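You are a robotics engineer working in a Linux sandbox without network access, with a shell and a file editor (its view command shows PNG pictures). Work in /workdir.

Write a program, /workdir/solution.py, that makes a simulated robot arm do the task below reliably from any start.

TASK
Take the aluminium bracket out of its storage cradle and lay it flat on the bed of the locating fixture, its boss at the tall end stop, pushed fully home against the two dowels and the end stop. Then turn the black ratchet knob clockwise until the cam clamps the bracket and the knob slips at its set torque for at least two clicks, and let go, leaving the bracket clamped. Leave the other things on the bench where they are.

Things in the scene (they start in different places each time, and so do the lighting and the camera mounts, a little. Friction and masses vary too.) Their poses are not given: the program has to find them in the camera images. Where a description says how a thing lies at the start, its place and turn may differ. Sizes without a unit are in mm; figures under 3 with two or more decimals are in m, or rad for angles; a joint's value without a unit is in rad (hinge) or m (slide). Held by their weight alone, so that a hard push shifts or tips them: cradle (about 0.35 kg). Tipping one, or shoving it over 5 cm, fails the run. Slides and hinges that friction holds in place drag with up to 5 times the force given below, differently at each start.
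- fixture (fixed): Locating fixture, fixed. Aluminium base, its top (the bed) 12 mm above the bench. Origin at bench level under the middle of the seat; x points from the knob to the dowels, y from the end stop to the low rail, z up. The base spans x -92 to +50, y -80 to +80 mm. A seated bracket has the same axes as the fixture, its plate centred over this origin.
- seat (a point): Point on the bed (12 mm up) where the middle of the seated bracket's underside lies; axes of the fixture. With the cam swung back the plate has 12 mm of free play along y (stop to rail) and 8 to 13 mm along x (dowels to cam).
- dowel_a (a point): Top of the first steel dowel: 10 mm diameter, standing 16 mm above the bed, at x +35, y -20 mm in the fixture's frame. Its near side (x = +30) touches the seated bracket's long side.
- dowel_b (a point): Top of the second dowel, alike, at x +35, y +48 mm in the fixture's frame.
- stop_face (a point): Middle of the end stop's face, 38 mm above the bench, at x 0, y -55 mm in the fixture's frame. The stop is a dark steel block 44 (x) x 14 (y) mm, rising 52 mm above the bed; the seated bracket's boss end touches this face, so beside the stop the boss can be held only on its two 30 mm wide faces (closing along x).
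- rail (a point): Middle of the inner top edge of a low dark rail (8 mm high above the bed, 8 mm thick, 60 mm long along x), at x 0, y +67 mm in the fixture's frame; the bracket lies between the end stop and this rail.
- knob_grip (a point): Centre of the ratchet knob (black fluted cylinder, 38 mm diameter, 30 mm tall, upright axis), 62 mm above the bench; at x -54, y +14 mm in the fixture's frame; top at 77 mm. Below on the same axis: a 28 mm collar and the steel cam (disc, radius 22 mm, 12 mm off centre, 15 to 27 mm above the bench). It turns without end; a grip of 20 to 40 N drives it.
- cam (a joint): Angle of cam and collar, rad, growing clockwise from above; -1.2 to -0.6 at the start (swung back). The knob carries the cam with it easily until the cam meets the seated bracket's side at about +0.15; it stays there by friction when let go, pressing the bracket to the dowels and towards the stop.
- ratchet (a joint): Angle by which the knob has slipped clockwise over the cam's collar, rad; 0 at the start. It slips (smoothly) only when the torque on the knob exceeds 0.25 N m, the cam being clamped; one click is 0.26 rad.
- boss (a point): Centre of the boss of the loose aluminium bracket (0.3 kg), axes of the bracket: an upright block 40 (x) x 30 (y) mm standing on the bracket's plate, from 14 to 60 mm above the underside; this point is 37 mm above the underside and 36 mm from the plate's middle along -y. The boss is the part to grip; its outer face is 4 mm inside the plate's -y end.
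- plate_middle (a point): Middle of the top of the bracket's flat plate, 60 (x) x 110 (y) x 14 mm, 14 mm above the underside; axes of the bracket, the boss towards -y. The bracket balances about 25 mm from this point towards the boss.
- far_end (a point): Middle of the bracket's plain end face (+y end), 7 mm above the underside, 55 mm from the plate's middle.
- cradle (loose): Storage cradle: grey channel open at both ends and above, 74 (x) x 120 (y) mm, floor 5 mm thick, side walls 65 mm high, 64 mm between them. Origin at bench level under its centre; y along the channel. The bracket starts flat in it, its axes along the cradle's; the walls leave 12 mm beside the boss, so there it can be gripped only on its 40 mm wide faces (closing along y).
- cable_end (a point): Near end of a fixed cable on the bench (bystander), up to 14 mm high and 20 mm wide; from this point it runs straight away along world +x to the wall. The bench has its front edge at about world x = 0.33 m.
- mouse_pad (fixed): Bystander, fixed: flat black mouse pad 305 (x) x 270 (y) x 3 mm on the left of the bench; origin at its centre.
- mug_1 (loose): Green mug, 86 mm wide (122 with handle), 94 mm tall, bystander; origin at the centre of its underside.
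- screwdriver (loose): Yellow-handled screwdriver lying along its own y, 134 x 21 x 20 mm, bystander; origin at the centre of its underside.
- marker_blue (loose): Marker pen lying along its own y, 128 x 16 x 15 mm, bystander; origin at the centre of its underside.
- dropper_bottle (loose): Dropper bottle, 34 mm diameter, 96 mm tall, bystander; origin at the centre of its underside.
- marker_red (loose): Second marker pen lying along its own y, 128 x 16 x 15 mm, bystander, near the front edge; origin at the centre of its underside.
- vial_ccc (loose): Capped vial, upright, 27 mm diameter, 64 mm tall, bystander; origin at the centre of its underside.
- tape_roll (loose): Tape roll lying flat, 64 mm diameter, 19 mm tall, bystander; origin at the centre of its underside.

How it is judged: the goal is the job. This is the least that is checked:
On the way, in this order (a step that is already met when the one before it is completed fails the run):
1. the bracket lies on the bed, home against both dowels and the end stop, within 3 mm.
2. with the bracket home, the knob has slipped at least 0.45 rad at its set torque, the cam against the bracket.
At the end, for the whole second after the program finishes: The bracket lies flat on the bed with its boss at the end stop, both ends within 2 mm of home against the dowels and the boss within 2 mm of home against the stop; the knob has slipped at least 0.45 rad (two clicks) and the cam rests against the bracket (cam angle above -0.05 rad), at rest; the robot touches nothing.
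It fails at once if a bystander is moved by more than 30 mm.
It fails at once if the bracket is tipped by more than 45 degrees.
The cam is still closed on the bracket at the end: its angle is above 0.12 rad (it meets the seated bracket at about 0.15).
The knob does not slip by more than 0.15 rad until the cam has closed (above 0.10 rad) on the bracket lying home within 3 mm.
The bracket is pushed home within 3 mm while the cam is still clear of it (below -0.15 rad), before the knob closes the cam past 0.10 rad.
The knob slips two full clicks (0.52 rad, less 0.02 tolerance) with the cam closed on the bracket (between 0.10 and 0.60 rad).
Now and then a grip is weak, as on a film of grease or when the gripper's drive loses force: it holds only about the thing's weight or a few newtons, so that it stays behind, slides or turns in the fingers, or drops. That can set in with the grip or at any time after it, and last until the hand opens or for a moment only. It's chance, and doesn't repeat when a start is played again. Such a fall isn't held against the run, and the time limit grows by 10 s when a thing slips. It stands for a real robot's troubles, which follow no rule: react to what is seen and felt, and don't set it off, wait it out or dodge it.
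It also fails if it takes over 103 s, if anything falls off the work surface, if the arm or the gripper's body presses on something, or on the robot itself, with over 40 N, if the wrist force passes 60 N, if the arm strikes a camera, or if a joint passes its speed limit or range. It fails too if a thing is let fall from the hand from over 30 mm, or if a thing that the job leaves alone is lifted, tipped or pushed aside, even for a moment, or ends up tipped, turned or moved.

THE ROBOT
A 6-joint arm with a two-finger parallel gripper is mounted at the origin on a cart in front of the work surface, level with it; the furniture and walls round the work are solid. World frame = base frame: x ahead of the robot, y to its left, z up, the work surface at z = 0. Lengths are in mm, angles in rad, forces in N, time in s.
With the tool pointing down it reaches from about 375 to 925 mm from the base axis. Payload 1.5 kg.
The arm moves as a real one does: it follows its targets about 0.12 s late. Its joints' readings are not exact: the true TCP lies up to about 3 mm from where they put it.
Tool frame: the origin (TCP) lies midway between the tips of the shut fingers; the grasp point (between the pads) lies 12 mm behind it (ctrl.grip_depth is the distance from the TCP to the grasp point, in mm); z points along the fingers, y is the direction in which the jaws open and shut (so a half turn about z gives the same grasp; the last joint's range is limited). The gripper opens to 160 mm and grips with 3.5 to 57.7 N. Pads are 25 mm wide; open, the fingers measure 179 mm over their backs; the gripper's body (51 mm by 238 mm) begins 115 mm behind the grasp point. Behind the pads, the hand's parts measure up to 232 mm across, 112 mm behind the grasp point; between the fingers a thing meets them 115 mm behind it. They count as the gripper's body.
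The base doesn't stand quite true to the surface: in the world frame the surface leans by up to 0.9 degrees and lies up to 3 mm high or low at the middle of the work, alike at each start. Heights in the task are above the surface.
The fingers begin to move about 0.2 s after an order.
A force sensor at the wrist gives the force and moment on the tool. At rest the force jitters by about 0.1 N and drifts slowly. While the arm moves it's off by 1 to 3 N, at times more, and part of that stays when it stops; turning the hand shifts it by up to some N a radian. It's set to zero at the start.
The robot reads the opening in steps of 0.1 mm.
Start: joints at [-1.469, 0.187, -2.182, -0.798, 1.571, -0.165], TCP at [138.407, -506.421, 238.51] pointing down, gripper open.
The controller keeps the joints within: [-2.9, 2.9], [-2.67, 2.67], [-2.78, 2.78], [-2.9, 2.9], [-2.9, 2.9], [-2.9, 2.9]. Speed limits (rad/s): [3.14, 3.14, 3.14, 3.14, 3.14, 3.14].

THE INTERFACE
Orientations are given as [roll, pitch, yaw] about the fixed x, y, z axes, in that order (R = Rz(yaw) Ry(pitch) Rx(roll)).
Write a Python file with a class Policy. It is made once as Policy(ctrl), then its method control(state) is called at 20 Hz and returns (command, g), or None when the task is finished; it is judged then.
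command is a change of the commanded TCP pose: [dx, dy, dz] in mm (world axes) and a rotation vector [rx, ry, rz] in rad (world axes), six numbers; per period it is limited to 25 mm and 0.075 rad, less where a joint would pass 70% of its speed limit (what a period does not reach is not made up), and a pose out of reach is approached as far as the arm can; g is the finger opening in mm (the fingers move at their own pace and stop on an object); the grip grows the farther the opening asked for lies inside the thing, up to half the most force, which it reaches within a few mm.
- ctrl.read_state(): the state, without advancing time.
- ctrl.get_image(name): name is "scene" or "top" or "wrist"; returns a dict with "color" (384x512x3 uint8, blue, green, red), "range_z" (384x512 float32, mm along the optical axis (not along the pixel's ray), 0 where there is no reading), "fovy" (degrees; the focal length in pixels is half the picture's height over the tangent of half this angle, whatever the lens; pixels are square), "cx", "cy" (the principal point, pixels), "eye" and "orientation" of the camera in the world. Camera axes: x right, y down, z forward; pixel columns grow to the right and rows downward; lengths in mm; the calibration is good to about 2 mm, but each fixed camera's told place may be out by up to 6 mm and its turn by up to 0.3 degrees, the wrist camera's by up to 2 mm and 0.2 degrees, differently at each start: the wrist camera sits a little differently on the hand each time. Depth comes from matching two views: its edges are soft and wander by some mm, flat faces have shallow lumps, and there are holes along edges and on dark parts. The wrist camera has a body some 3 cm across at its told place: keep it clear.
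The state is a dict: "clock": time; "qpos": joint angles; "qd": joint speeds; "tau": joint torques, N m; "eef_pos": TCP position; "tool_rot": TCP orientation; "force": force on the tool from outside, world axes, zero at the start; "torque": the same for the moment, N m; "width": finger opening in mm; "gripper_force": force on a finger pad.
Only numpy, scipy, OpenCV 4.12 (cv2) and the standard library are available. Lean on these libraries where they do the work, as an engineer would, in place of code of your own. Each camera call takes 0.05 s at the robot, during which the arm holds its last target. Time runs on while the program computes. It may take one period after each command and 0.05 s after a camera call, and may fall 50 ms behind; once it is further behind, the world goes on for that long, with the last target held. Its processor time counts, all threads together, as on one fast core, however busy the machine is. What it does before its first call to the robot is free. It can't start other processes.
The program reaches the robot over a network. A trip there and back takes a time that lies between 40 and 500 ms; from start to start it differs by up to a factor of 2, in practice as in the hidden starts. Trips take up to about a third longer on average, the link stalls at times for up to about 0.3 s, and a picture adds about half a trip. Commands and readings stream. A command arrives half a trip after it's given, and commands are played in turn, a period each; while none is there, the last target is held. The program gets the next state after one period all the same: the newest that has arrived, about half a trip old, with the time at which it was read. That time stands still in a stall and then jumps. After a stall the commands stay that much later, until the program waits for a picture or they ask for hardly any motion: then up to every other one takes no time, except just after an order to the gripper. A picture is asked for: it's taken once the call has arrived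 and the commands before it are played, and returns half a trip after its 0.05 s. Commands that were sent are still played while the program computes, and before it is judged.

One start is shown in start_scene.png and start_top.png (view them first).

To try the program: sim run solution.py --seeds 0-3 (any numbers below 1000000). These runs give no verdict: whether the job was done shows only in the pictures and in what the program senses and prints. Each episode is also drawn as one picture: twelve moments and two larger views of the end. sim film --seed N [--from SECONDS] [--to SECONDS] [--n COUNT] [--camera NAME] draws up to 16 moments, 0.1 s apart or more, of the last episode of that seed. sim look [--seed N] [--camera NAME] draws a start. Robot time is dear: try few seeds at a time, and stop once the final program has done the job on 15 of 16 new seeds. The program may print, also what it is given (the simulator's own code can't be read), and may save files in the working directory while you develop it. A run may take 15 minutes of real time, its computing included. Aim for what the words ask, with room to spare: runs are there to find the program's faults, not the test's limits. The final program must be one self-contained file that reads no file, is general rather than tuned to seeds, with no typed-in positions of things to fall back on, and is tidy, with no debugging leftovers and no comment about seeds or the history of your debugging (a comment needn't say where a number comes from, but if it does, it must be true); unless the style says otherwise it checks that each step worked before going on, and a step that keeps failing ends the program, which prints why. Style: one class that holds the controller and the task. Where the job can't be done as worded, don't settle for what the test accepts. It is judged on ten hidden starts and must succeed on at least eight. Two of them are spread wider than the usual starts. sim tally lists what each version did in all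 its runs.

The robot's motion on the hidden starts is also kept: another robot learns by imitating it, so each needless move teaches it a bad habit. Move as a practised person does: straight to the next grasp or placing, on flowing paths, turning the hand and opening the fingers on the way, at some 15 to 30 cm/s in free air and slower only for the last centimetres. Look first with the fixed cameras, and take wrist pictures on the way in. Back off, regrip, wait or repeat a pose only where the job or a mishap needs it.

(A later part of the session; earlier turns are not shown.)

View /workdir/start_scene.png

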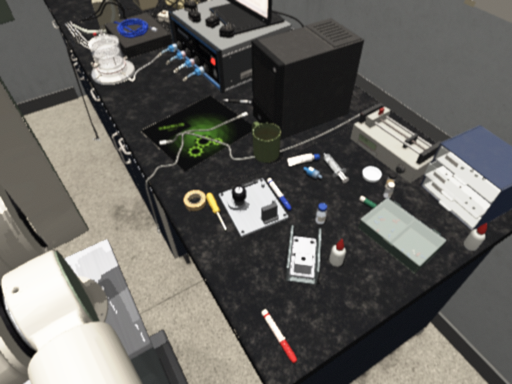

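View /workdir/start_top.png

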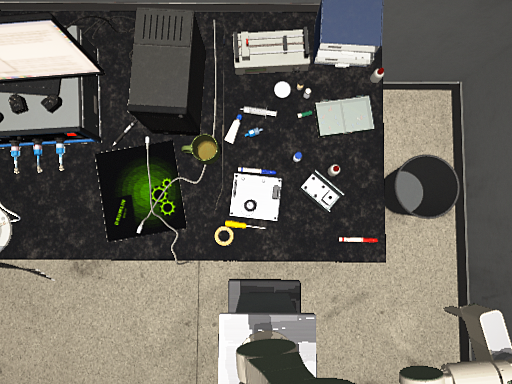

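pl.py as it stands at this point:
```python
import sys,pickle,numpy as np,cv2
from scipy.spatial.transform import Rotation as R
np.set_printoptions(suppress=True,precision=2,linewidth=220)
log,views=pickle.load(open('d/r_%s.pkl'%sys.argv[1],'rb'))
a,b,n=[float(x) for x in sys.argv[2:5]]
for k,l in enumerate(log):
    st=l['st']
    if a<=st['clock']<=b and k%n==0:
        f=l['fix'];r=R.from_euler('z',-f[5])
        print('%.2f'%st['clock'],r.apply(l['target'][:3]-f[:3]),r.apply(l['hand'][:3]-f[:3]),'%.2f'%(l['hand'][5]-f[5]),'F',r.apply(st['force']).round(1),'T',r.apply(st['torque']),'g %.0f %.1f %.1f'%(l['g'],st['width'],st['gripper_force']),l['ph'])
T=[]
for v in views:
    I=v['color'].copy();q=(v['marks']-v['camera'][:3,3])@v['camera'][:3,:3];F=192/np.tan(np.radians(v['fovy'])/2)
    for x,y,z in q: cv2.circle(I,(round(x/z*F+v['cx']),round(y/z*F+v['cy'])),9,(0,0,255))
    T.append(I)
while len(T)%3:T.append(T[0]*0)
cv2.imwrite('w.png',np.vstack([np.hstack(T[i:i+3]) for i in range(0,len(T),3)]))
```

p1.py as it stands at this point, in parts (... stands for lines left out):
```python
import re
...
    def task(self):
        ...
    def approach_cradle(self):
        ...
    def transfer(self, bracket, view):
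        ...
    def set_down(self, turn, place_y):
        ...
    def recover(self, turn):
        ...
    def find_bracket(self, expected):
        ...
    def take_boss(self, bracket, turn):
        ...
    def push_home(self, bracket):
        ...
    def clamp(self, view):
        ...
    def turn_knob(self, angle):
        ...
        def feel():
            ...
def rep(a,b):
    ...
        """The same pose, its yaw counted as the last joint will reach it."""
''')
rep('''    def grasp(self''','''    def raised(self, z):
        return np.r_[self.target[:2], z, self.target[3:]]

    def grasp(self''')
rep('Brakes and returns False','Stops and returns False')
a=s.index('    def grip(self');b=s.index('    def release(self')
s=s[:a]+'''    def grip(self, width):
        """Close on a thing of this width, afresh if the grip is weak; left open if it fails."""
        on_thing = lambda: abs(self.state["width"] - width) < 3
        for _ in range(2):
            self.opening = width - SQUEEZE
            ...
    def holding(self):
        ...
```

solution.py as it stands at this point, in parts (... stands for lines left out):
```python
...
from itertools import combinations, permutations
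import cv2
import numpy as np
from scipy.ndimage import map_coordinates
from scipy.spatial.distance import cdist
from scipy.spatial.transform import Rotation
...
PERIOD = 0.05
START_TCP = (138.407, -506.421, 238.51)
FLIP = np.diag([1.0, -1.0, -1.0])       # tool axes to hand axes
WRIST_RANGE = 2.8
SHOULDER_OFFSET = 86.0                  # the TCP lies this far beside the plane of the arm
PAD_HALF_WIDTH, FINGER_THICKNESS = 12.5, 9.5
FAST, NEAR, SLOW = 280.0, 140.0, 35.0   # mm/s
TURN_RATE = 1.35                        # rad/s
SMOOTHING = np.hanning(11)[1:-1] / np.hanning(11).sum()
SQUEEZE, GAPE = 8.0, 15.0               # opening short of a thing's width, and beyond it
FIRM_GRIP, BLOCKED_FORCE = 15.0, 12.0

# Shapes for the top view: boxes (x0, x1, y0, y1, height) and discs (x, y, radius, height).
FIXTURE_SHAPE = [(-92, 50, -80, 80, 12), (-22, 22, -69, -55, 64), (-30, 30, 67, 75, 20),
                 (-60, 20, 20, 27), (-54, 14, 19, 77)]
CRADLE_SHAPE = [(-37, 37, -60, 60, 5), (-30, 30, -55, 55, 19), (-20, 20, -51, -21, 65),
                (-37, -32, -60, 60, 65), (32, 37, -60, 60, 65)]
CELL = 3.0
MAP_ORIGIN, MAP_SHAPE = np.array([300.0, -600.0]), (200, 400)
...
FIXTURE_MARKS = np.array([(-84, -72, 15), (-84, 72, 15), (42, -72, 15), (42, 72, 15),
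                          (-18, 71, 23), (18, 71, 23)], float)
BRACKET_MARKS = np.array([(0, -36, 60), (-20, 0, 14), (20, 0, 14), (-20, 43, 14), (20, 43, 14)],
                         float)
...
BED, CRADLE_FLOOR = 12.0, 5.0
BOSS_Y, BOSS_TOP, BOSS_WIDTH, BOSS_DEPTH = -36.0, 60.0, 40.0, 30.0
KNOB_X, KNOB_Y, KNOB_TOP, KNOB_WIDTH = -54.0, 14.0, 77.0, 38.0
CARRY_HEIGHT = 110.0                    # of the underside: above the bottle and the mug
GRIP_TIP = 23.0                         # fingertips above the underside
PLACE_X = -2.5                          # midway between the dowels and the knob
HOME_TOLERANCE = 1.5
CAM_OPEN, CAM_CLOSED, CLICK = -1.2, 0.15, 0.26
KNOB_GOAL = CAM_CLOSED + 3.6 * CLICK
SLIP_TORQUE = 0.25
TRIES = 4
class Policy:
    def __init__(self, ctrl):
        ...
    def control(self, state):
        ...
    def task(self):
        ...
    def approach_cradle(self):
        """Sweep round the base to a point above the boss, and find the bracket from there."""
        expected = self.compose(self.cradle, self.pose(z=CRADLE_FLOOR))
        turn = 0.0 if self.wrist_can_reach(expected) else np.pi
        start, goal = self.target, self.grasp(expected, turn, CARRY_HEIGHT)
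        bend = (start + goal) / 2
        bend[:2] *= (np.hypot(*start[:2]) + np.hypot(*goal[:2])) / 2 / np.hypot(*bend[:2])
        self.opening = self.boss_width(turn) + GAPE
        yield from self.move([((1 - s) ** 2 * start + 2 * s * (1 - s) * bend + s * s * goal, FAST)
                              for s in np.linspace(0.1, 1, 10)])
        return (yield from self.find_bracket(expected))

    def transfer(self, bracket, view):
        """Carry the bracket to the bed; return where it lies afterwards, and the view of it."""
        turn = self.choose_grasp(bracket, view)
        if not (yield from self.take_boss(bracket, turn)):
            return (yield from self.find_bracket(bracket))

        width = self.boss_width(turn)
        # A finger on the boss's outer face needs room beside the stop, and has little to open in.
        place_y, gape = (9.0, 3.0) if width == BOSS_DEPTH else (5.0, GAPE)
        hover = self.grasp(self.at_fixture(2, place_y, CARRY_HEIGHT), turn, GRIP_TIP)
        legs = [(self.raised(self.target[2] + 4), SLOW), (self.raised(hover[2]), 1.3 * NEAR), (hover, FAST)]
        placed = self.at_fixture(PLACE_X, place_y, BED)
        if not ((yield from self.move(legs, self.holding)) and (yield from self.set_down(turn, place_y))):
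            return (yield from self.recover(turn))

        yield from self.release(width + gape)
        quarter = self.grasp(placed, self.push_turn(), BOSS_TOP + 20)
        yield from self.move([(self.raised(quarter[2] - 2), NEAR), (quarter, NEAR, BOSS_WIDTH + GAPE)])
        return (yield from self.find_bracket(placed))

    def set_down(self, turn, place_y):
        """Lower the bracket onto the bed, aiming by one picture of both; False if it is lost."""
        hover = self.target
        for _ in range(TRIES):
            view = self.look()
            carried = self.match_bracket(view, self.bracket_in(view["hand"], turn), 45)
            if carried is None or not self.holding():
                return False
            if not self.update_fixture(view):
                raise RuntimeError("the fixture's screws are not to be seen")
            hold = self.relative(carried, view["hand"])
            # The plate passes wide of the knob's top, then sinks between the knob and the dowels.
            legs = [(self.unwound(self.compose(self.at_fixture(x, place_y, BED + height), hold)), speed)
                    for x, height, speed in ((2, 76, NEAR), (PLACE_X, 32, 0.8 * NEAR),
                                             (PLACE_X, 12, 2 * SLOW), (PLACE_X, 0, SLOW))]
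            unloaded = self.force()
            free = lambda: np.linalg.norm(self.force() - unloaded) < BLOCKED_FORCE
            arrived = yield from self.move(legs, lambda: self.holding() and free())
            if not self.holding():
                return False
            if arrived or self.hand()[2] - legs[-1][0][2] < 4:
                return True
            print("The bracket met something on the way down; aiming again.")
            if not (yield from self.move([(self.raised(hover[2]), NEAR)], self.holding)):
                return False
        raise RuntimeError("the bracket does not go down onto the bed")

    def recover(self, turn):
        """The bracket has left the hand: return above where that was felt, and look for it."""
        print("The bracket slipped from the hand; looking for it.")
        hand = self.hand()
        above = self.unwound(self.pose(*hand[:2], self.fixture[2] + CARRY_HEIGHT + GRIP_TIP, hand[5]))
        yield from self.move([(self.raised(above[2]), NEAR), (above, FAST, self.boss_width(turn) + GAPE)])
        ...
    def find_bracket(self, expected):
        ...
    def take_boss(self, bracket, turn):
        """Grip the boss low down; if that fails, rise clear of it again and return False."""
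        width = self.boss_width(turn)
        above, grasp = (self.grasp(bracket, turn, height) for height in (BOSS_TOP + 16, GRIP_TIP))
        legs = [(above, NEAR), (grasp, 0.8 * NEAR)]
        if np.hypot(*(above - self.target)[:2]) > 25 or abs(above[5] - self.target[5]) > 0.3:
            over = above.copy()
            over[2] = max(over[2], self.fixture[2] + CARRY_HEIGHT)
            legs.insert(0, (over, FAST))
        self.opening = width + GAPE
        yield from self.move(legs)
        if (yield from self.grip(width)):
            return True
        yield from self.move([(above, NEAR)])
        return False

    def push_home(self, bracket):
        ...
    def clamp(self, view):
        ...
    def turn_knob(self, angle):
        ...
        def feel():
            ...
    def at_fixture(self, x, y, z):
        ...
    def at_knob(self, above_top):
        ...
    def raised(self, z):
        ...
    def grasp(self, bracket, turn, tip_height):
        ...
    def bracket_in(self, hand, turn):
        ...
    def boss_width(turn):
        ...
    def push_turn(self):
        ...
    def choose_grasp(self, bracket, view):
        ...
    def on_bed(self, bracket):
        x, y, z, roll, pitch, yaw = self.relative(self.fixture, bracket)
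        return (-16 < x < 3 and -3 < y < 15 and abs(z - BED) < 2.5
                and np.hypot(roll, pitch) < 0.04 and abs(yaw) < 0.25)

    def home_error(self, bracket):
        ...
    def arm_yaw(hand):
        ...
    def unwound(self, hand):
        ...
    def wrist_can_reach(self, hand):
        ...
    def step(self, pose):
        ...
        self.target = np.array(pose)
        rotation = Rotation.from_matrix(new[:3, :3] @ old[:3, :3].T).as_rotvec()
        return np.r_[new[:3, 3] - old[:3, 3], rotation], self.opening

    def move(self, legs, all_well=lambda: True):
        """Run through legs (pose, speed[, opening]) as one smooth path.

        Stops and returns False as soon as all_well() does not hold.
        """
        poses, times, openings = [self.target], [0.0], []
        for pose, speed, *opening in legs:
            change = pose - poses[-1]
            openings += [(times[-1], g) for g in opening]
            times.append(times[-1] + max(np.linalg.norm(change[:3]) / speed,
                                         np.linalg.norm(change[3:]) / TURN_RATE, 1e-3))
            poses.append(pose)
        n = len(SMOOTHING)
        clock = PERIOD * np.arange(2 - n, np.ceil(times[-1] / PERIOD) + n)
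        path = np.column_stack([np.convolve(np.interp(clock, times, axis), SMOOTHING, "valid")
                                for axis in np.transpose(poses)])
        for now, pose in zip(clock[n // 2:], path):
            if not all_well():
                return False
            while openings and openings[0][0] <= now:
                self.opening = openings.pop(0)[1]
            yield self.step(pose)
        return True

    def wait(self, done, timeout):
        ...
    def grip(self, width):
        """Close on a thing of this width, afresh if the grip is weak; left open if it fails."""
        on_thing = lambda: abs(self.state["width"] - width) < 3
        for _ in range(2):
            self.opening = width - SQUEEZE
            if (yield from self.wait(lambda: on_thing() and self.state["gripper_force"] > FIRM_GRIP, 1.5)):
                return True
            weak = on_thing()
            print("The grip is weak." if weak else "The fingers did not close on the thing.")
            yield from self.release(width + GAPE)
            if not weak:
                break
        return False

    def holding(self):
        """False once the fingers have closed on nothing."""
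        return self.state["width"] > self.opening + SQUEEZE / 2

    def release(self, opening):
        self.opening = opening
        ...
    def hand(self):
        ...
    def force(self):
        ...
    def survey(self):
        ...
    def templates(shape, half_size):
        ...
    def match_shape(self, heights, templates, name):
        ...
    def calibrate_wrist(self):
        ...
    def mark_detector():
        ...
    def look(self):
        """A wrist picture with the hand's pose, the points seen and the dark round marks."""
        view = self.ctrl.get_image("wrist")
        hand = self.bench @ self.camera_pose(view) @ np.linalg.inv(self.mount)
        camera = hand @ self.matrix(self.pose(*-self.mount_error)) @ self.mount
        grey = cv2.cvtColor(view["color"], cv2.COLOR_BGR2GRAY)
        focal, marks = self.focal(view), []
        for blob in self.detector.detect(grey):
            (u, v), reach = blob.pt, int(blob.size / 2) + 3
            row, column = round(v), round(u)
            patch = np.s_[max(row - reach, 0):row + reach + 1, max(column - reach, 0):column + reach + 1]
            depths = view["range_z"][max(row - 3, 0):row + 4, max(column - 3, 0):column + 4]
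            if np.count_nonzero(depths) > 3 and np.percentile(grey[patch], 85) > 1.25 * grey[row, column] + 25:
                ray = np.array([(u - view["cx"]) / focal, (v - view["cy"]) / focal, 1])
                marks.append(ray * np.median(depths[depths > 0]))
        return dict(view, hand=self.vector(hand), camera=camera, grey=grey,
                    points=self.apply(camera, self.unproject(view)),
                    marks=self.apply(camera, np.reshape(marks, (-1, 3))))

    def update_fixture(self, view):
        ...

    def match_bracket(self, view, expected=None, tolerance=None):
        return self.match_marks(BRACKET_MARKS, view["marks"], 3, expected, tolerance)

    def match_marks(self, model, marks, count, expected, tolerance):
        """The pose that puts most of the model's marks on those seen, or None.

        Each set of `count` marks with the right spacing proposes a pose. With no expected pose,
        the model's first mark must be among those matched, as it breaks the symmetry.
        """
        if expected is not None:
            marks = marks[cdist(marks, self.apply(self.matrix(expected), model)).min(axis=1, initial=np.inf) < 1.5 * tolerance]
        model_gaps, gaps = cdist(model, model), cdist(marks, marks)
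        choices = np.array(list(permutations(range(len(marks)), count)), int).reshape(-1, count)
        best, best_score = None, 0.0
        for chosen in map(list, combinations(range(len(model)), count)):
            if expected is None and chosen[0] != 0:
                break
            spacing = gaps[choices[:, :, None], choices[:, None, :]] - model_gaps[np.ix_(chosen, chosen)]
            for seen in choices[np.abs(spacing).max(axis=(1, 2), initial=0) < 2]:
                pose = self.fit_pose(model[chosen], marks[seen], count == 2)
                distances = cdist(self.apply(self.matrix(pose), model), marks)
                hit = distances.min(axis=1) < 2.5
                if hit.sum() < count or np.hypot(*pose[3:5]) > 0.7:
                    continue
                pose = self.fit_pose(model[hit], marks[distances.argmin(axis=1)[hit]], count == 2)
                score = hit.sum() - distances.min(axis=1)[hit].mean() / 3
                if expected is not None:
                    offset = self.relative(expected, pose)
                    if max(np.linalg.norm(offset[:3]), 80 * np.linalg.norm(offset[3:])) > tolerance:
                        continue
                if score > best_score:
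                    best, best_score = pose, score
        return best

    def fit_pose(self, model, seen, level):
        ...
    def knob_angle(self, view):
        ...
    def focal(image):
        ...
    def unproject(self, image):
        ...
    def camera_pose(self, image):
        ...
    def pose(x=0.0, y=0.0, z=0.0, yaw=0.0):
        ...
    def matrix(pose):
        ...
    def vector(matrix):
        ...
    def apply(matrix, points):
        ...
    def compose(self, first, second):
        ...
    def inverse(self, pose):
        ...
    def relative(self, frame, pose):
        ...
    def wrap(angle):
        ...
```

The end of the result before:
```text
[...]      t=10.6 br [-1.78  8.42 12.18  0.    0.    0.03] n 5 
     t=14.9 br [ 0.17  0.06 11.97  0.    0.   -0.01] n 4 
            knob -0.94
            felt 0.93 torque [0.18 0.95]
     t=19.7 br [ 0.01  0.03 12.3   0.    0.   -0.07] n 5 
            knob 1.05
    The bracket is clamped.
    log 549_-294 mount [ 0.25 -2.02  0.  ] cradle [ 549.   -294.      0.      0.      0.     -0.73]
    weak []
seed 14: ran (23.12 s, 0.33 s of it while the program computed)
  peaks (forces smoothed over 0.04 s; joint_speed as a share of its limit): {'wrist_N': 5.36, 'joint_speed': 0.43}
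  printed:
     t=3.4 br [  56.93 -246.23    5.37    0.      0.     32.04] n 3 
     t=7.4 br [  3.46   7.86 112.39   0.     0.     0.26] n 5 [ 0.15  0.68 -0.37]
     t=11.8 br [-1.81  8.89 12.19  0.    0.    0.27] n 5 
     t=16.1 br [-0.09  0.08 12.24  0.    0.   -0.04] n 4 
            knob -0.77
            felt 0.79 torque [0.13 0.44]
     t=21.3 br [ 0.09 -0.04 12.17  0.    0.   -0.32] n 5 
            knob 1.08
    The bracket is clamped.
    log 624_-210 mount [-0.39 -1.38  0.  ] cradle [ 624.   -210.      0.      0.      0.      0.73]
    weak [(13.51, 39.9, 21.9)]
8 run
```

```bash
cd /workdir; python3 pl.py 609_-312 4.3 7.5 1; python3 pl.py 609_-312 10 15 2 | cut -c1-150; python3 pl.py 624_-210 0 0 1
```

View /workdir/w.png

```text
4.33 [ -62.15 -334.61   29.01] [ -62.82 -333.99   29.52] 0.02 F [-0.4  1.  -0.5] T [ 0.02  0.03 -0.01] g 22 45.0 0.0 transfer/take_boss/grip/wait
4.38 [ -62.15 -334.61   29.01] [ -62.57 -334.22   28.93] 0.02 F [-0.4  1.  -0.5] T [-0.    0.03 -0.02] g 22 45.0 0.0 transfer/take_boss/grip/wait
4.42 [ -62.15 -334.61   29.01] [ -62.22 -334.55   29.1 ] 0.02 F [-0.3  1.  -0.4] T [0.   0.02 0.  ] g 22 45.0 0.0 transfer/take_boss/grip/wait
4.47 [ -62.15 -334.61   29.01] [ -61.87 -334.89   29.55] 0.02 F [-0.3  1.  -0.2] T [-0.01  0.01 -0.01] g 22 45.0 0.0 transfer/take_boss/grip/wait
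4.53 [ -62.15 -334.61   29.01] [ -61.7  -335.05   29.71] 0.02 F [-0.3  0.7  0.2] T [ 0.   -0.03 -0.  ] g 22 45.0 0.0 transfer/take_boss/grip/wait
4.58 [ -62.15 -334.61   29.01] [ -61.85 -334.9    29.51] 0.02 F [-0.3  1.  -0.2] T [-0.    0.03 -0.  ] g 22 45.0 0.0 transfer/take_boss/grip/wait
4.62 [ -62.15 -334.61   29.01] [ -61.86 -334.88   29.47] 0.02 F [-0.4  0.7 -0.3] T [0.02 0.03 0.  ] g 22 41.7 0.0 transfer/take_boss/grip/wait
4.66 [ -62.15 -334.61   29.01] [ -61.79 -334.96   29.58] 0.02 F [-0.4  0.6  0.1] T [0.01 0.03 0.01] g 22 36.8 0.0 transfer/take_boss/grip/wait
4.72 [ -62.15 -334.61   29.05] [ -61.75 -335.04   29.67] 0.02 F [-0.3  0.1  0.3] T [-0.02  0.01  0.  ] g 22 29.8 28.8 transfer/move
4.76 [ -62.15 -334.61   29.2 ] [ -61.74 -335.04   29.68] 0.02 F [-0.4  0.2  0.4] T [0.04 0.   0.01] g 22 29.8 28.8 transfer/move
4.83 [ -62.15 -334.61   29.68] [ -61.74 -335.04   29.67] 0.02 F [-0.3  0.2  0.3] T [ 0.03  0.05 -0.  ] g 22 29.8 28.8 transfer/move
4.88 [ -62.15 -334.61   30.89] [ -61.75 -335.04   29.67] 0.02 F [-0.4  0.3  0.6] T [0.06 0.05 0.02] g 22 29.8 28.8 transfer/move
4.92 [ -62.15 -334.61   33.27] [ -61.74 -335.03   29.67] 0.01 F [-0.6  0.4  0.5] T [ 0.04  0.03 -0.01] g 22 29.9 11.9 transfer/move
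4.96 [ -62.15 -334.61   37.2 ] [ -61.74 -335.03   29.67] 0.01 F [-0.6  0.4  0.6] T [ 0.04  0.04 -0.02] g 22 29.9 10.3 transfer/move
5.03 [ -62.15 -334.61   42.79] [ -61.74 -335.03   29.67] 0.01 F [-0.4  0.5  0.8] T [ 0.06  0.03 -0.01] g 22 29.9 9.8 transfer/move
5.08 [ -62.15 -334.61   49.86] [ -61.78 -334.98   29.68] 0.01 F [ 0.2 -0.1 -0.1] T [-0.1  -0.11 -0.03] g 22 29.9 9.8 transfer/move
5.12 [ -62.15 -334.61   58.04] [ -62.3  -334.53   29.84] 0.01 F [-0.   0.1 -1.8] T [-0.13 -0.04 -0.02] g 22 29.9 9.8 transfer/move
5.17 [ -62.15 -334.61   66.85] [ -62.97 -334.01   31.04] 0.01 F [-0.5  0.3 -2.2] T [-0.19  0.01  0.  ] g 22 29.9 9.8 transfer/move
5.21 [ -62.15 -334.61   75.91] [ -63.21 -333.76   32.85] 0.01 F [-0.3  0.2 -2.3] T [-0.19  0.01 -0.  ] g 22 29.9 9.8 transfer/move
5.28 [ -62.15 -334.61   85.01] [ -63.23 -333.61   39.21] 0.01 F [-0.5 -0.1 -2.4] T [-0.18  0.02 -0.01] g 22 29.9 9.8 transfer/move
5.31 [ -62.15 -334.61   94.11] [ -63.01 -333.62   43.68] 0.01 F [ 0.1  0.2 -3.3] T [-0.1   0.01 -0.01] g 22 29.9 9.8 transfer/move
5.38 [ -62.11 -334.42  103.09] [ -62.38 -333.64   54.56] 0.02 F [-0.3  1.1 -2. ] T [0.1  0.02 0.  ] g 22 29.9 9.8 transfer/move
5.42 [ -61.92 -333.47  111.56] [ -61.89 -333.85   63.8 ] 0.02 F [ 0.5  0.9 -1.6] T [0.13 0.   0.01] g 22 29.4 9.3 transfer/move
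5.47 [ -61.92 -333.47  111.69] [ -61.64 -334.37   71.9 ] 0.02 F [-0.6 -0.2 -0.7] T [-0.04  0.06 -0.02] g 22 25.1 0.0 transfer/recover/move
5.52 [ -61.92 -333.47  112.31] [ -61.34 -334.68   81.66] 0.02 F [-0.8  0.5  1. ] T [-0.05  0.04 -0.01] g 22 23.1 0.0 transfer/recover/move
5.58 [ -61.92 -333.47  113.84] [ -61.43 -334.09   92.18] 0.02 F [-0.1  0.4 -0.2] T [-0.01  0.04 -0.02] g 22 22.3 0.0 transfer/recover/move
5.62 [ -61.91 -333.49  116.52] [ -61.58 -333.59  100.95] 0.02 F [-0.3  0.6 -0.1] T [0.02 0.04 0.  ] g 22 22.1 0.0 transfer/recover/move
5.66 [ -61.89 -333.55  120.13] [ -61.43 -333.75  106.91] 0.02 F [-1.3  0.8 -0.1] T [ 0.06  0.09 -0.  ] g 22 22.0 0.0 transfer/recover/move
5.72 [ -61.86 -333.67  124.12] [ -59.63 -335.38  115.34] 0.02 F [ 0.6 -0.9  3.2] T [-0.03 -0.05  0.01] g 22 22.0 0.0 transfer/recover/move
5.78 [ -61.81 -333.83  127.78] [ -59.83 -335.21  116.76] 0.02 F [ 0.5 -0.1  1.6] T [-0.04 -0.03 -0.  ] g 22 22.0 0.0 transfer/recover/move
5.81 [ -61.75 -334.01  130.54] [ -61.17 -334.04  115.32] 0.02 F [-0.5  0.4 -0.4] T [-0.02  0.03  0.01] g 45 22.0 0.0 transfer/recover/move
5.86 [ -61.7  -334.17  132.15] [ -62.97 -332.14  113.56] 0.02 F [-0.8  0.9 -2.5] T [0.02 0.05 0.01] g 45 22.0 0.0 transfer/recover/move
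5.92 [ -61.67 -334.29  132.83] [ -63.5  -331.17  115.58] 0.02 F [-0.6  1.  -1.6] T [ 0.04  0.03 -0.  ] g 45 22.0 0.0 transfer/recover/move
5.97 [ -61.65 -334.35  132.99] [ -63.03 -331.69  119.73] 0.02 F [-0.2  1.  -1. ] T [ 0.02  0.02 -0.01] g 45 22.0 0.0 transfer/recover/move
6.03 [ -61.64 -334.37  133.  ] [ -62.09 -332.75  124.84] 0.02 F [ 0.4  0.8 -0.3] T [-0.01  0.03 -0.  ] g 45 22.0 0.0 transfer/recover/move
6.08 [ -61.64 -334.36  132.87] [ -61.   -333.75  129.55] 0.02 F [0.2 0.1 0.4] T [-0. -0. -0.] g 45 22.0 0.0 transfer/take_boss/move
6.32 [ -61.66 -334.35  132.25] [ -61.77 -333.88  132.74] 0.02 F [-0.5  0.6 -0.9] T [0.03 0.05 0.01] g 45 43.2 0.0 transfer/take_boss/move
6.38 [ -61.7  -334.33  130.72] [ -61.53 -334.26  133.25] 0.02 F [-0.1  0.3 -0.2] T [-0.01  0.01  0.  ] g 45 44.4 0.0 transfer/take_boss/move
6.42 [ -61.77 -334.28  127.92] [ -61.6  -334.26  133.21] 0.02 F [-0.2  0.5 -0.1] T [-0.    0.02  0.02] g 45 44.9 0.0 transfer/take_boss/move
6.47 [ -61.88 -334.22  123.72] [ -61.81 -334.08  132.84] 0.02 F [-0.1  0.6 -0.7] T [ 0.01  0.02 -0.01] g 45 45.0 0.0 transfer/take_boss/move
6.53 [ -62.02 -334.13  118.26] [ -61.76 -334.17  132.73] 0.02 F [-0.1  0.5 -0.3] T [-0.  0.  0.] g 45 45.0 0.0 transfer/take_boss/move
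6.57 [ -62.18 -334.03  111.88] [ -61.61 -334.36  132.56] 0.02 F [-0.3  1.  -0.1] T [ 0.01  0.03 -0.01] g 45 45.0 0.0 transfer/take_boss/move
6.62 [ -62.35 -333.92  105.03] [ -61.1  -334.89  131.7 ] 0.02 F [-0.4  1.   0.3] T [ 0.    0.03 -0.01] g 45 45.0 0.0 transfer/take_boss/move
6.67 [ -62.52 -333.81   98.13] [ -60.74 -335.33  130.26] 0.02 F [-0.2  1.   1. ] T [0. 0. 0.] g 45 45.0 0.0 transfer/take_boss/move
6.72 [ -62.67 -333.72   91.38] [ -60.67 -335.52  126.09] 0.02 F [-0.3  0.2  1.1] T [-0.01 -0.   -0.02] g 45 45.0 0.0 transfer/take_boss/move
6.78 [ -62.79 -333.65   84.86] [ -61.11 -335.13  120.39] 0.02 F [-0.3  0.3  0.5] T [-0.02  0.02  0.  ] g 45 45.0 0.0 transfer/take_boss/move
6.83 [ -62.87 -333.6    78.62] [ -62.   -334.32  113.45] 0.01 F [ 0.1  0.8 -0.1] T [ 0.02  0.02 -0.02] g 45 45.0 0.0 transfer/take_boss/move
6.88 [ -62.92 -333.56   72.63] [ -62.56 -333.81  106.47] 0.01 F [-0.4  0.8 -0.3] T [ 0.03  0.03 -0.01] g 45 45.0 0.0 transfer/take_boss/move
6.92 [ -62.94 -333.55   66.85] [ -62.74 -333.68  100.72] 0.01 F [-0.1  0.6  0.1] T [ 0.02  0.03 -0.01] g 45 45.0 0.0 transfer/take_boss/move
6.97 [ -62.95 -333.55   61.2 ] [ -63.01 -333.56   93.74] 0.01 F [-0.3  0.7 -0.1] T [ 0.02  0.02 -0.01] g 45 45.0 0.0 transfer/take_boss/move
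7.03 [ -62.95 -333.54   55.59] [ -63.33 -333.42   85.8 ] 0.01 F [-0.3  0.4 -1.1] T [ 0.01  0.03 -0.01] g 45 45.0 0.0 transfer/take_boss/move
7.08 [ -62.95 -333.54   50.01] [ -63.45 -333.37   79.44] 0.01 F [-0.1  0.4 -1. ] T [ 0.    0.03 -0.01] g 45 45.0 0.0 transfer/take_boss/move
7.11 [ -62.95 -333.54   44.6 ] [ -63.46 -333.42   75.47] 0.01 F [-0.1  0.2 -1.1] T [ 0.02  0.   -0.01] g 45 45.0 0.0 transfer/take_boss/move
7.17 [ -62.95 -333.54   39.66] [ -63.39 -333.68   67.98] 0.01 F [-0.4  0.1 -0.3] T [ 0.    0.01 -0.  ] g 45 45.0 0.0 transfer/take_boss/move
7.22 [ -62.95 -333.54   35.52] [ -63.33 -333.87   62.59] 0.01 F [ 0.1  0.5 -0.5] T [-0.    0.01  0.  ] g 45 45.0 0.0 transfer/take_boss/move
7.28 [ -62.95 -333.54   32.41] [ -63.4  -333.87   57.11] 0.01 F [-0.2  0.3 -0.2] T [-0.01 -0.    0.  ] g 45 45.0 0.0 transfer/take_boss/move
7.33 [ -62.95 -333.54   30.4 ] [ -63.64 -333.7    51.44] 0.01 F [-0.4  0.3  0.2] T [ 0.01  0.03 -0.02] g 45 45.0 0.0 transfer/take_boss/move
7.38 [ -62.95 -333.54   29.33] [ -63.96 -333.49   45.77] 0.01 F [-0.3 -0.1 -0.5] T [0.02 0.01 0.02] g 45 45.0 0.0 transfer/take_boss/move
7.42 [ -62.95 -333.54   28.93] [ -64.14 -333.4    40.53] 0.01 F [-0.7  0.8 -0.7] T [ 0.01  0.03 -0.01] g 45 45.0 0.0 transfer/take_boss/move
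7.47 [ -62.95 -333.54   28.84] [ -64.17 -333.36   36.05] 0.01 F [-1.1  0.4 -1. ] T [0.   0.02 0.01] g 45 45.0 0.0 transfer/take_boss/move
10.03 [  1.77 -28.08 133.  ] [ -7.41 -67.81 133.52] 0.00 F [-0.1  1.3 -4.7] T [ 0.03 -0.02 -0.01] g 22 29.8 28.8 transfer/move
10.12 [  2. -27. 133.] [ -2.88 -46.09 133.53] 0.00 F [-0.2  2.  -3.9] T [ 0.15 -0.04  0.01] g 22 29.8 28.8 transfer/move
10.44 [ 10.33 -27.64 132.37] [ 10.46 -28.25 133.98] 0.04 F [-0.3  0.1 -3.7] T [-0.1   0.03 -0.01] g 22 29.8 28.8 transfer/set_down/move
10.54 [  8.93 -27.63 128.29] [ 10.31 -27.9  133.47] 0.04 F [-0.4  0.7 -3.9] T [-0.03  0.04  0.01] g 22 29.8 28.8 transfer/set_down/move
10.64 [  6.18 -27.6  119.41] [ 10.59 -28.05 133.2 ] 0.04 F [-0.2  0.5 -4. ] T [-0.02  0.03 -0.  ] g 22 29.8 28.8 transfer/set_down/move
10.74 [  3.34 -27.58 107.81] [ 10.69 -28.16 131.74] 0.03 F [-0.   0.3 -3.1] T [-0.05 -0.    0.  ] g 22 29.8 28.8 transfer/set_down/move
10.84 [  1.5  -27.57  96.25] [  9.22 -28.08 126.2 ] 0.02 F [ 0.4  0.4 -2.2] T [-0.02 -0.04  0.  ] g 22 29.8 28.8 transfer/set_down/move
10.94 [  0.29 -27.57  85.09] [  5.35 -27.83 114.98] 0.01 F [ 0.   0.1 -3.7] T [-0.04  0.02 -0.01] g 22 29.8 28.8 transfer/set_down/move
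11.04 [ -0.7  -27.57  74.49] [  2.03 -27.57 102.36] 0.00 F [-0.5  0.9 -4.4] T [-0.03  0.05 -0.  ] g 22 29.8 28.8 transfer/set_down/move
11.14 [ -1.32 -27.57  65.25] [  0.51 -27.62  90.83] -0.00 F [-0.8  0.7 -3.5] T [-0.02  0.03 -0.  ] g 22 29.8 28.8 transfer/set_down/move
11.24 [ -1.53 -27.57  57.52] [ -0.45 -27.69  79.88] -0.00 F [ 0.2  0.1 -4. ] T [-0.04  0.01 -0.01] g 22 29.8 28.8 transfer/set_down/move
11.34 [ -1.55 -27.57  51.01] [ -1.41 -27.62  69.64] -0.00 F [-0.6  0.5 -4.3] T [-0.02  0.03 -0.01] g 22 29.8 28.8 transfer/set_down/move
11.44 [ -1.55 -27.57  45.81] [ -1.7  -27.59  61.26] -0.00 F [-0.3  0.6 -3.6] T [-0.03  0.03 -0.01] g 22 29.8 28.8 transfer/set_down/move
11.53 [ -1.55 -27.57  41.8 ] [ -1.58 -27.68  55.01] -0.00 F [ 0.1  0.2 -3.7] T [-0.05 -0.02  0.  ] g 22 29.8 28.8 transfer/set_down/move
11.64 [ -1.55 -27.57  38.53] [ -2.02 -27.57  48.45] -0.00 F [-0.8  0.5 -4.3] T [-0.03  0.01 -0.01] g 22 29.8 28.8 transfer/set_down/move
11.74 [ -1.55 -27.57  36.26] [ -2.25 -27.53  43.72] -0.00 F [-0.6  0.5 -4.4] T [-0.03  0.01  0.01] g 22 29.8 28.8 transfer/set_down/move
11.84 [ -1.55 -27.57  35.29] [ -1.74 -27.73  40.44] -0.00 F [-0.4  0.4 -4. ] T [-0.06  0.   -0.02] g 22 29.8 28.8 transfer/set_down/move
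11.93 [ -1.55 -27.57  35.13] [ -1.58 -27.83  37.88] -0.00 F [-0.4  0.3 -3.9] T [-0.03 -0.    0.  ] g 22 29.8 28.8 transfer/set_down/move
12.04 [ -1.55 -27.57  35.13] [ -1.44 -27.91  36.1 ] -0.00 F [-0.3 -0.1 -2.3] T [-0.07 -0.05 -0.02] g 33 29.8 28.8 transfer/release/wait
12.12 [ -1.55 -27.57  35.13] [ -0.87 -28.16  36.09] -0.00 F [-0.6  0.8 -0.8] T [-0.02  0.16 -0.01] g 33 29.8 28.8 transfer/release/wait
12.24 [ -1.55 -27.57  35.13] [ -0.79 -28.2   36.08] -0.00 F [-0.9  0.8  0.1] T [ 0.01  0.3  -0.01] g 33 29.8 28.8 transfer/release/wait
12.34 [ -1.55 -27.57  35.27] [ -0.59 -28.06  36.09] -0.00 F [-0.1  0.7 -0.2] T [ 0.01 -0.01  0.  ] g 33 31.8 0.0 transfer/move
12.43 [ -1.55 -27.57  37.42] [ -0.76 -28.01  35.87] -0.00 F [-0.4  0.5 -0.2] T [0.01 0.02 0.01] g 33 32.9 0.0 transfer/move
12.54 [ -1.55 -27.57  44.42] [ -0.8  -28.01  35.74] -0.00 F [-0.3  0.3 -0.1] T [0.01 0.01 0.  ] g 33 33.0 0.0 transfer/move
12.64 [ -1.55 -27.57  56.27] [ -0.86 -27.98  35.66] -0.00 F [-0.4  0.3 -0.3] T [0.   0.02 0.  ] g 33 33.0 0.0 transfer/move
12.72 [ -1.54 -27.57  69.91] [ -1.23 -27.86  35.55] -0.00 F [-0.4  0.2 -0.6] T [ 0.01 -0.02 -0.01] g 33 33.0 0.0 transfer/move
12.83 [ -1.43 -27.58  81.46] [ -2.47 -27.36  38.52] -0.00 F [-0.4  0.3 -1.8] T [0.01 0.02 0.02] g 33 33.0 0.0 transfer/move
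12.93 [ -1.09 -27.59  88.15] [ -2.34 -27.34  48.04] -0.00 F [-0.5  0.  -0.8] T [ 0.02  0.03 -0.01] g 55 33.0 0.0 transfer/move
13.04 [ -0.54 -27.6   90.23] [ -1.23 -27.54  63.39] -0.00 F [-0.4  0.8 -0.4] T [ 0.    0.02 -0.  ] g 55 33.0 0.0 transfer/move
13.13 [  0.09 -27.62  90.51] [ -0.51 -27.7   76.22] 0.01 F [-1.   0.3  0.7] T [-0.    0.01  0.01] g 55 33.0 0.0 transfer/move
13.24 [  0.73 -27.64  90.68] [ -0.53 -27.54  86.89] 0.06 F [-0.7 -0.   0.6] T [ 0.01  0.04 -0.01] g 55 33.0 0.0 transfer/move
13.34 [  1.37 -27.66  90.84] [ -0.29 -27.47  91.32] 0.15 F [-0.6  0.1  0. ] T [ 0. -0. -0.] g 55 38.6 0.0 transfer/move
13.43 [  2.01 -27.68  91.01] [ -0.21 -27.33  91.92] 0.27 F [-1.2  0.8 -0.2] T [0.01 0.02 0.  ] g 55 51.8 0.0 transfer/move
13.54 [  2.65 -27.7   91.18] [ -0.02 -27.2   91.79] 0.41 F [-0.7  0.9 -0.3] T [ 0.    0.02 -0.01] g 55 54.7 0.0 transfer/move
13.62 [  3.29 -27.72  91.35] [  0.68 -27.27  92.12] 0.52 F [-0.3  0.9 -0.4] T [-0.    0.01 -0.02] g 55 54.9 0.0 transfer/move
13.73 [  3.93 -27.74  91.51] [  1.38 -27.29  92.4 ] 0.67 F [-0.4  0.7 -0.3] T [-0.  0. -0.] g 55 55.0 0.0 transfer/move
13.84 [  4.57 -27.76  91.68] [  2.12 -27.33  92.72] 0.81 F [-0.9  0.7 -0.7] T [ 0.    0.   -0.01] g 55 55.0 0.0 transfer/move
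13.94 [  5.2  -27.78  91.85] [  2.81 -27.37  92.99] 0.95 F [-0.9  0.4 -0.2] T [ 0.    0.   -0.02] g 55 55.0 0.0 transfer/move
14.04 [  5.71 -27.79  91.98] [  3.41 -27.38  93.11] 1.08 F [-0.9  0.9 -0.1] T [-0.    0.   -0.03] g 55 55.0 0.0 transfer/move
14.14 [  5.99 -27.8   92.06] [  4.04 -27.39  93.27] 1.22 F [-0.9  0.8  0.1] T [ 0.01  0.01 -0.01] g 55 55.0 0.0 transfer/move
14.24 [  6.08 -27.81  92.08] [  4.67 -27.41  93.43] 1.35 F [-1.3  0.4 -0.5] T [ 0.01  0.   -0.  ] g 55 55.0 0.0 transfer/move
14.34 [  7.13 -28.02  91.53] [  6.42 -27.64  93.08] 1.47 F [-0.6  0.1 -0.5] T [-0.01  0.    0.01] g 55 55.0 0.0 push_home/take_boss/move
14.72 [  5.68 -28.01  90.48] [  7.19 -27.84  92.47] 1.61 F [-1.2  0.3 -0.4] T [-0.    0.03 -0.02] g 55 55.0 0.0 push_home/take_boss/move
14.82 [  2.65 -27.99  86.28] [  7.12 -27.85  91.97] 1.61 F [-1.3  0.3 -0.2] T [-0.    0.01 -0.03] g 55 55.0 0.0 push_home/take_boss/move
14.93 [ -0.05 -27.97  78.04] [  7.01 -27.8   91.56] 1.60 F [-0.7  0.4 -0.1] T [-0.   -0.02 -0.02] g 55 55.0 0.0 push_home/take_boss/move
0.00 [-473.   -437.16  245.45] [-472.59 -431.38  240.66] -1.51 F [0. 0. 0.] T [0.01 0.   0.  ] g 45 160.0 0.0 approach_cradle/move
```

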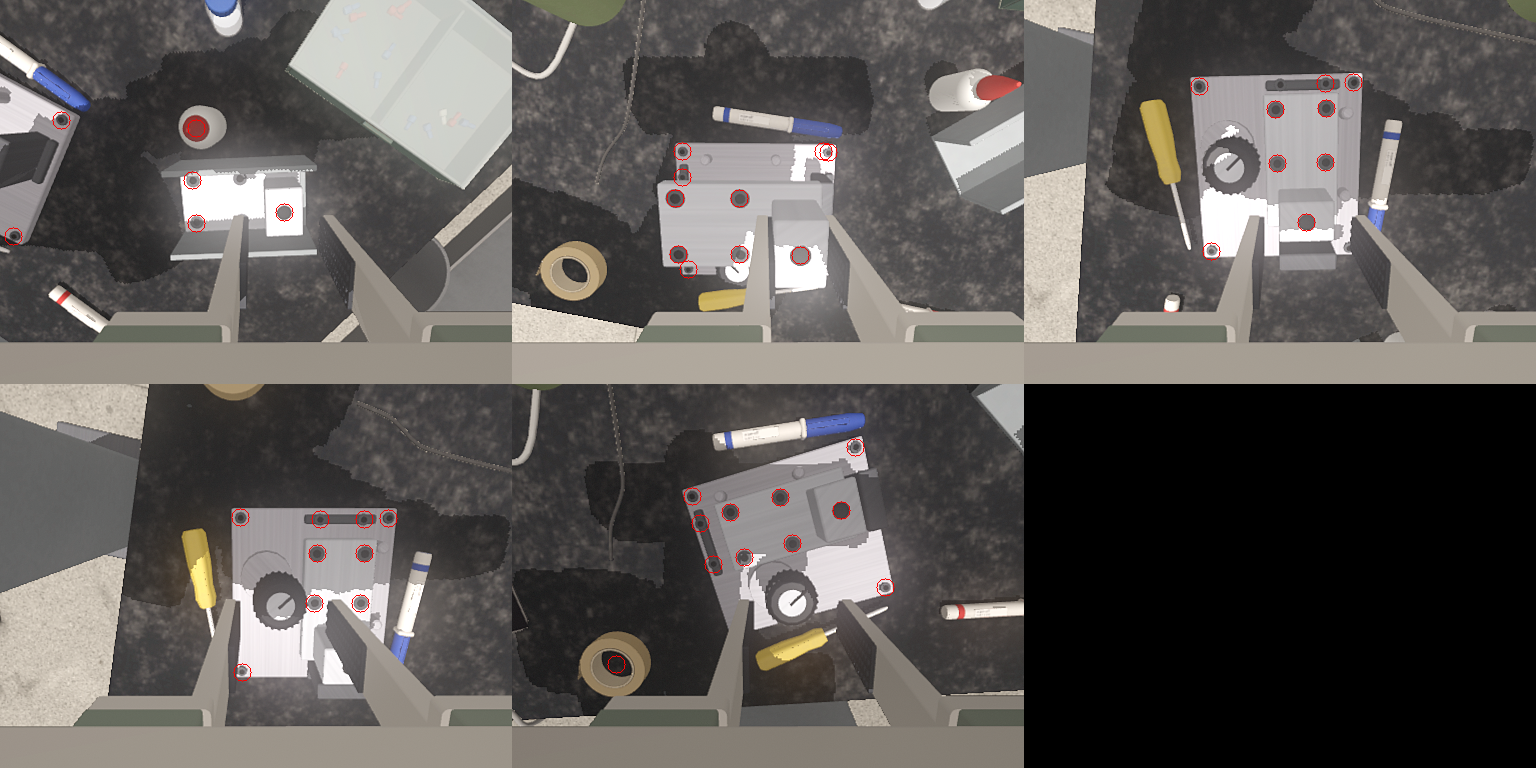

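```bash
cd /workdir; cat > p3.py <<'E'
s=open('solution.py').read()
def rep(a,b):
    global s
    assert a in s,a
    s=s.replace(a,b)
rep('''"""Sweep round the base to a point above the boss, and find the bracket from there."""''','''"""Sweep round the base until the wrist camera looks down between the cradle's walls."""''')
rep('''        start, goal = self.target, self.grasp(expected, turn, CARRY_HEIGHT)
''','''        start = self.target
        goal = self.unwound(self.compose(self.grasp(expected, turn, 130), self.pose(x=-30)))
''')
rep('''        placed = self.at_fixture(PLACE_X, place_y, BED)
        if not ((yield''','''        if not ((yield''')
rep('''        quarter = self.grasp(placed''','''        placed = self.at_fixture(PLACE_X, place_y, BED)
        quarter = self.grasp(placed''')
a=s.index('        hover = self.target\n');b=s.index('        raise RuntimeError("the bracket does not go down')
s=s[:a]+'''        hover = self.target
        for _ in range(TRIES):
            view = self.look()
            carried = self.match_bracket(view, self.bracket_in(view["hand"], turn), 45)
            if carried is None or not self.holding():
                return False
            if not self.update_fixture(view):
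                print("The fixture's screws are hidden; looking past the bracket.")
                aside = self.unwound(self.compose(hover, self.pose(-12, -12)))
                yield from self.move([(self.raised(hover[2]), NEAR), (aside, NEAR)], self.holding)
                hover = aside
                continue
            hold = self.relative(carried, view["hand"])
            # The plate passes wide of the knob's top, then sinks between the knob and the dowels.
            legs = [(self.unwound(self.compose(self.at_fixture(x, place_y, BED + height), hold)), speed)
                    for x, height, speed in ((2, 76, NEAR), (PLACE_X, 32, 0.8 * NEAR),
                                             (PLACE_X, 12, 2 * SLOW), (PLACE_X, 0, SLOW))]
            legs = [leg for leg in legs[:-1] if leg[0][2] < self.target[2]] + legs[-1:]
            unloaded, was_weak = self.force(), not self.firm()
            free = lambda: np.linalg.norm(self.force() - unloaded) < BLOCKED_FORCE
            arrived = yield from self.move(legs, lambda: self.holding() and free() and (was_weak or self.firm()))
            if not self.holding():
                return False
            if arrived or self.hand()[2] - legs[-1][0][2] < 4:
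                return True
            if free():
                print("The grip gave on the way down; checking the bracket in the hand.")
            else:
                print("The bracket met something on the way down; aiming again.")
                yield from self.move([(self.raised(hover[2]), NEAR)], self.holding)
'''+s[b:]
rep('''        if np.hypot(*(above - self.target)[:2]) > 25 or''','''        if np.hypot(*(above - self.target)[:2]) > 15 or''')
rep("legs.insert(0, (over, FAST))","legs.insert(0, (over, 1.3 * NEAR))")
rep('''        for now, pose in zip(clock[n // 2:], path):
            if not all_well():
                return False
''','''        stride = np.zeros(6)
        for now, pose in zip(clock[n // 2:], path):
            if not all_well():
                for share in (0.6, 0.3, 0.1):
                    yield self.step(self.target + share * stride)
                return False
            stride = pose - self.target
''')
rep('Stops and returns False','Brakes and returns False')
rep('''on_thing() and self.state["gripper_force"] > FIRM_GRIP, 1.5)''','''on_thing() and self.firm(), 1.5)''')
rep('''    def holding(self):''','''    def firm(self):
        return self.state["gripper_force"] > FIRM_GRIP

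    def holding(self):''')
rep('FIRM_GRIP, BLOCKED_FORCE = 15.0, 12.0','FIRM_GRIP, BLOCKED_FORCE = 18.0, 12.0')
rep('''        view = self.ctrl.get_image("wrist")
''','''        view = self.ctrl.get_image("wrist")
        self.state = self.ctrl.read_state()
''')
rep('np.hypot(roll, pitch) < 0.04','np.hypot(roll, pitch) < 0.055')
rep('''                if hit.sum() < count or np.hypot(*pose[3:5]) > 0.7:
                    continue
''','''                too_close = count == 2 and model_gaps[np.ix_(hit, hit)].max(initial=0) < 100
                if hit.sum() < count or too_close or np.hypot(*pose[3:5]) > 0.7:
                    continue
''')
rep('''        Each set of `count` marks with the right spacing proposes a pose. With no expected pose,
        the model's first mark must be among those matched, as it breaks the symmetry.''','''        Each set of `count` marks with the right spacing proposes a pose: three fix any pose, two
        a level one. With no expected pose, the model's first mark must be among them, as it
        breaks the symmetry.''')
rep('''            marks = marks[cdist(marks, self.apply(self.matrix(expected), model)).min(axis=1, initial=np.inf) < 1.5 * tolerance]
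''','''            marks = marks[cdist(marks, self.apply(self.matrix(expected), model)).min(axis=1) < 1.5 * tolerance]
''')
open('solution.py','w').write(s)
E
python3 p3.py
cat > inj.py <<'E'

Logged = Policy
class Policy(Logged):
    """fault injection: lets go of the bracket for a moment, or forces the other wrist turn"""
    def __init__(s,c):
        super().__init__(c); s.n=None; s.k=0
    def push_turn(s):
        return -np.pi/2 if s.mode()=='flip' else super().push_turn()
    def mode(s):
        return min(MODES,key=lambda m:np.hypot(*(s.cradle[:2]-m[:2])))[2]
    def control(s,st):
        r=super().control(st)
        if r is None: return r
        ph=s.log[-1]['ph']; m=s.mode(); rel=s.relative(s.fixture,s.target)
        if s.n is None and ((m=='carry' and ph=='transfer/move' and s.opening==22 and np.hypot(*(s.target-s.cradle)[:2])>125)
              or (m=='down' and ph=='transfer/set_down/move' and rel[2]<115)
              or (m=='near' and ph=='transfer/move' and s.opening==22 and np.hypot(rel[0],rel[1]+27)<45)
              or (m=='knob' and 'turn_knob' in ph)): s.n=0; print('inject',m,st['clock'])
        if s.n is not None and s.n<(30 if m=='knob' else 4):
            s.n+=1; return r[0],(40 if m=='knob' else 33)
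        return r
MODES=[(462,57,'carry'),(525,-267,'down'),(579,-294,'flip'),(609,-99,'knob'),(594,33,'near')]
E
cat solution.py devtail.py inj.py > devi.py; sim run devi.py --seeds 2-6 | grep -v -e 'fix None'
```

```text
seed 2: ran (21.33 s, 0.38 s of it while the program computed)
  peaks (forces smoothed over 0.04 s; joint_speed as a share of its limit): {'wrist_N': 9.79, 'joint_speed': 0.44}
  printed:
     t=4.0 br [-42.97 306.21   4.86   0.     0.   -32.51] n 5 
    inject near 7.65
     t=8.4 br None 10
    The bracket slipped from the hand; looking for it.
     t=9.1 br None 11
     t=9.1 br [-11.78   5.74  12.38   0.     0.    -7.59] n 5 
     t=15.1 br [-0.16  0.55 12.34  0.    0.    0.42] n 4 
            knob -0.84
            felt 0.86 torque [0.09 0.67]
     t=19.9 br [ 0.17  0.3  12.5   0.    0.    0.04] n 5 
            knob 1.01
    The bracket is clamped.
    log 594_33 mount [-1.12 -1.22  0.  ] cradle [594.    33.     0.     0.     0.    -0.84]
    weak [(8.44, 22.5, 0.0), (8.49, 22.1, 0.0), (8.53, 22.0, 0.0)]
seed 3: ran (21.37 s, 0.33 s of it while the program computed)
  peaks (forces smoothed over 0.04 s; joint_speed as a share of its limit): {'wrist_N': 10.35, 'joint_speed': 0.44}
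  printed:
     t=3.0 br [ -61.65 -223.67    4.68    0.      0.    -45.19] n 4 
     t=7.0 br [  0.17   9.2  110.05   0.     0.    -0.52] n 4 [-0.47  0.47 -0.31]
    inject down 7.2667
    The grip gave on the way down; checking the bracket in the hand.
     t=8.1 br [-10.87   7.83  12.63   0.     0.    -2.23] n 5 [ -9.25  -0.88 -35.21]
    The bracket slipped from the hand; looking for it.
     t=9.3 br None 14
     t=9.3 br [-10.3    7.33  12.34   0.     0.    -1.07] n 5 
     t=15.4 br [ 0.23 -0.12 12.14  0.    0.    0.01] n 4 
            knob -0.84
            felt 0.83 torque [0.13 1.02]
     t=20.0 br [ 0.13 -0.13 12.3   0.    0.   -0.17] n 5 
            knob 0.98
    The bracket is clamped.
    log 525_-267 mount [ 0.36 -1.    0.  ] cradle [ 525.   -267.      0.      0.      0.     -0.73]
    weak [(7.7, 31.0, 0.0), (7.75, 32.3, 0.0), (7.8, 32.8, 0.0), (7.85, 32.9, 0.0), (8.2, 22.0, 4.5), (8.24, 22.0, 3.4), (8.28, 22.0, 3.8), (8.33, 22.0, 3.5), (8.38, 22.0, 3.6), (8.43, 22.0, 3.2), (8.5, 22.0, 0.2), (8.55, 22.0, 0.0)]
seed 4: ran (26.23 s, 0.33 s of it while the program computed)
  peaks (forces smoothed over 0.04 s; joint_speed as a share of its limit): {'wrist_N': 6.8, 'joint_speed': 0.43}
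  printed:
     t=3.5 br [ 54.21 171.44   5.73   0.     0.    -0.78] n 5 
     t=7.4 br [  1.44  10.97 109.85   0.     0.     0.12] n 5 [-0.54  0.53 -0.4 ]
     t=11.6 br [-1.87  8.65 12.44  0.    0.   -0.18] n 5 
     t=15.9 br [-0.02  0.04 12.3   0.    0.    0.23] n 4 
            knob -0.73
    inject knob 17.225
            felt -0.00 torque [0.01 0.03]
     t=20.4 br [-0.14  0.06 12.4   0.    0.    0.01] n 5 
            knob -0.7
    The knob has not slipped far enough; turning it again.
            felt 0.90 torque [0.11 1.01]
     t=24.9 br [-0.01 -0.16 12.46  0.    0.   -0.04] n 4 
            knob 1.01
    The bracket is clamped.
    log 609_-99 mount [ 0.77 -1.01  0.  ] cradle [609.   -99.     0.     0.     0.    -0.31]
    weak [(13.03, 39.9, 21.4), (17.62, 39.3, 0.0), (17.67, 39.7, 0.0), (17.72, 39.9, 0.0), (17.77, 40.0, 0.0), (17.81, 40.0, 0.0), (17.85, 40.0, 0.0), (17.91, 40.0, 0.0), (17.94, 40.0, 0.0), (18.02, 40.0, 0.0), (18.07, 40.0, 0.0), (18.12, 40.0, 0.0)]
seed 5: ran (21.37 s, 0.32 s of it while the program computed)
  peaks (forces smoothed over 0.04 s; joint_speed as a share of its limit): {'wrist_N': 29.67, 'joint_speed': 0.45}
  printed:
     t=3.1 br [ -17.61 -213.15    5.26    0.      0.    -53.74] n 5 
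     t=6.9 br [  1.04   9.21 111.38   0.     0.    -0.64] n 5 [-0.37  0.42 -0.12]
     t=11.2 br [-1.87  8.81 12.47  0.    0.    0.04] n 5 
     t=15.7 br [-0.1   0.04 12.31  0.    0.    0.32] n 5 
            knob -0.63
            felt 0.93 torque [0.1  1.02]
     t=20.0 br [ 0.11  0.   12.45  0.    0.    0.1 ] n 3 
            knob 0.91
    The bracket is clamped.
    log 579_-294 mount [ 1.56 -1.41  0.  ] cradle [ 579.   -294.      0.      0.      0.     -1.05]
    weak []
seed 6: ran (14.64 s, 0.34 s of it while the program computed)
  peaks (forces smoothed over 0.04 s; joint_speed as a share of its limit): {'wrist_N': 4.01, 'joint_speed': 0.25}
  printed:
     t=3.9 br [-129.72  329.66    6.85    0.      0.     13.46] n 5 
    inject carry 6.825
    The bracket slipped from the hand; looking for it.
     t=8.6 br None 6
     t=8.6 br None 6
     t=9.5 br None 7
     t=9.5 br None 7
     t=10.7 br None 9
     t=10.7 br None 9
     t=12.0 br None 9
     t=12.0 br None 9
     t=13.3 br None 9
     t=13.3 br None 9
    Stopped: the bracket is not to be seen lying upright
    log 462_57 mount [ 0.18 -1.61  0.  ] cradle [462.   57.    0.    0.    0.    0.1]
    weak [(7.21, 30.6, 0.0), (7.28, 32.4, 0.0), (7.33, 32.8, 0.0), (7.37, 32.9, 0.0), (7.42, 31.5, 0.0), (7.46, 26.7, 0.0), (7.5, 24.0, 0.0), (7.58, 22.4, 0.0), (7.62, 22.1, 0.0), (7.67, 22.0, 0.0), (7.72, 22.0, 0.0), (7.76, 22.0, 0.0)]
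seed 2 drawn, picture: /workdir/pics/film_29_2.png
seed 3 drawn, picture: /workdir/pics/film_29_3.png
seed 4 drawn, picture: /workdir/pics/film_29_4.png
seed 5 drawn, picture: /workdir/pics/film_29_5.png
seed 6 drawn, picture: /workdir/pics/film_29_6.png
5 run
```

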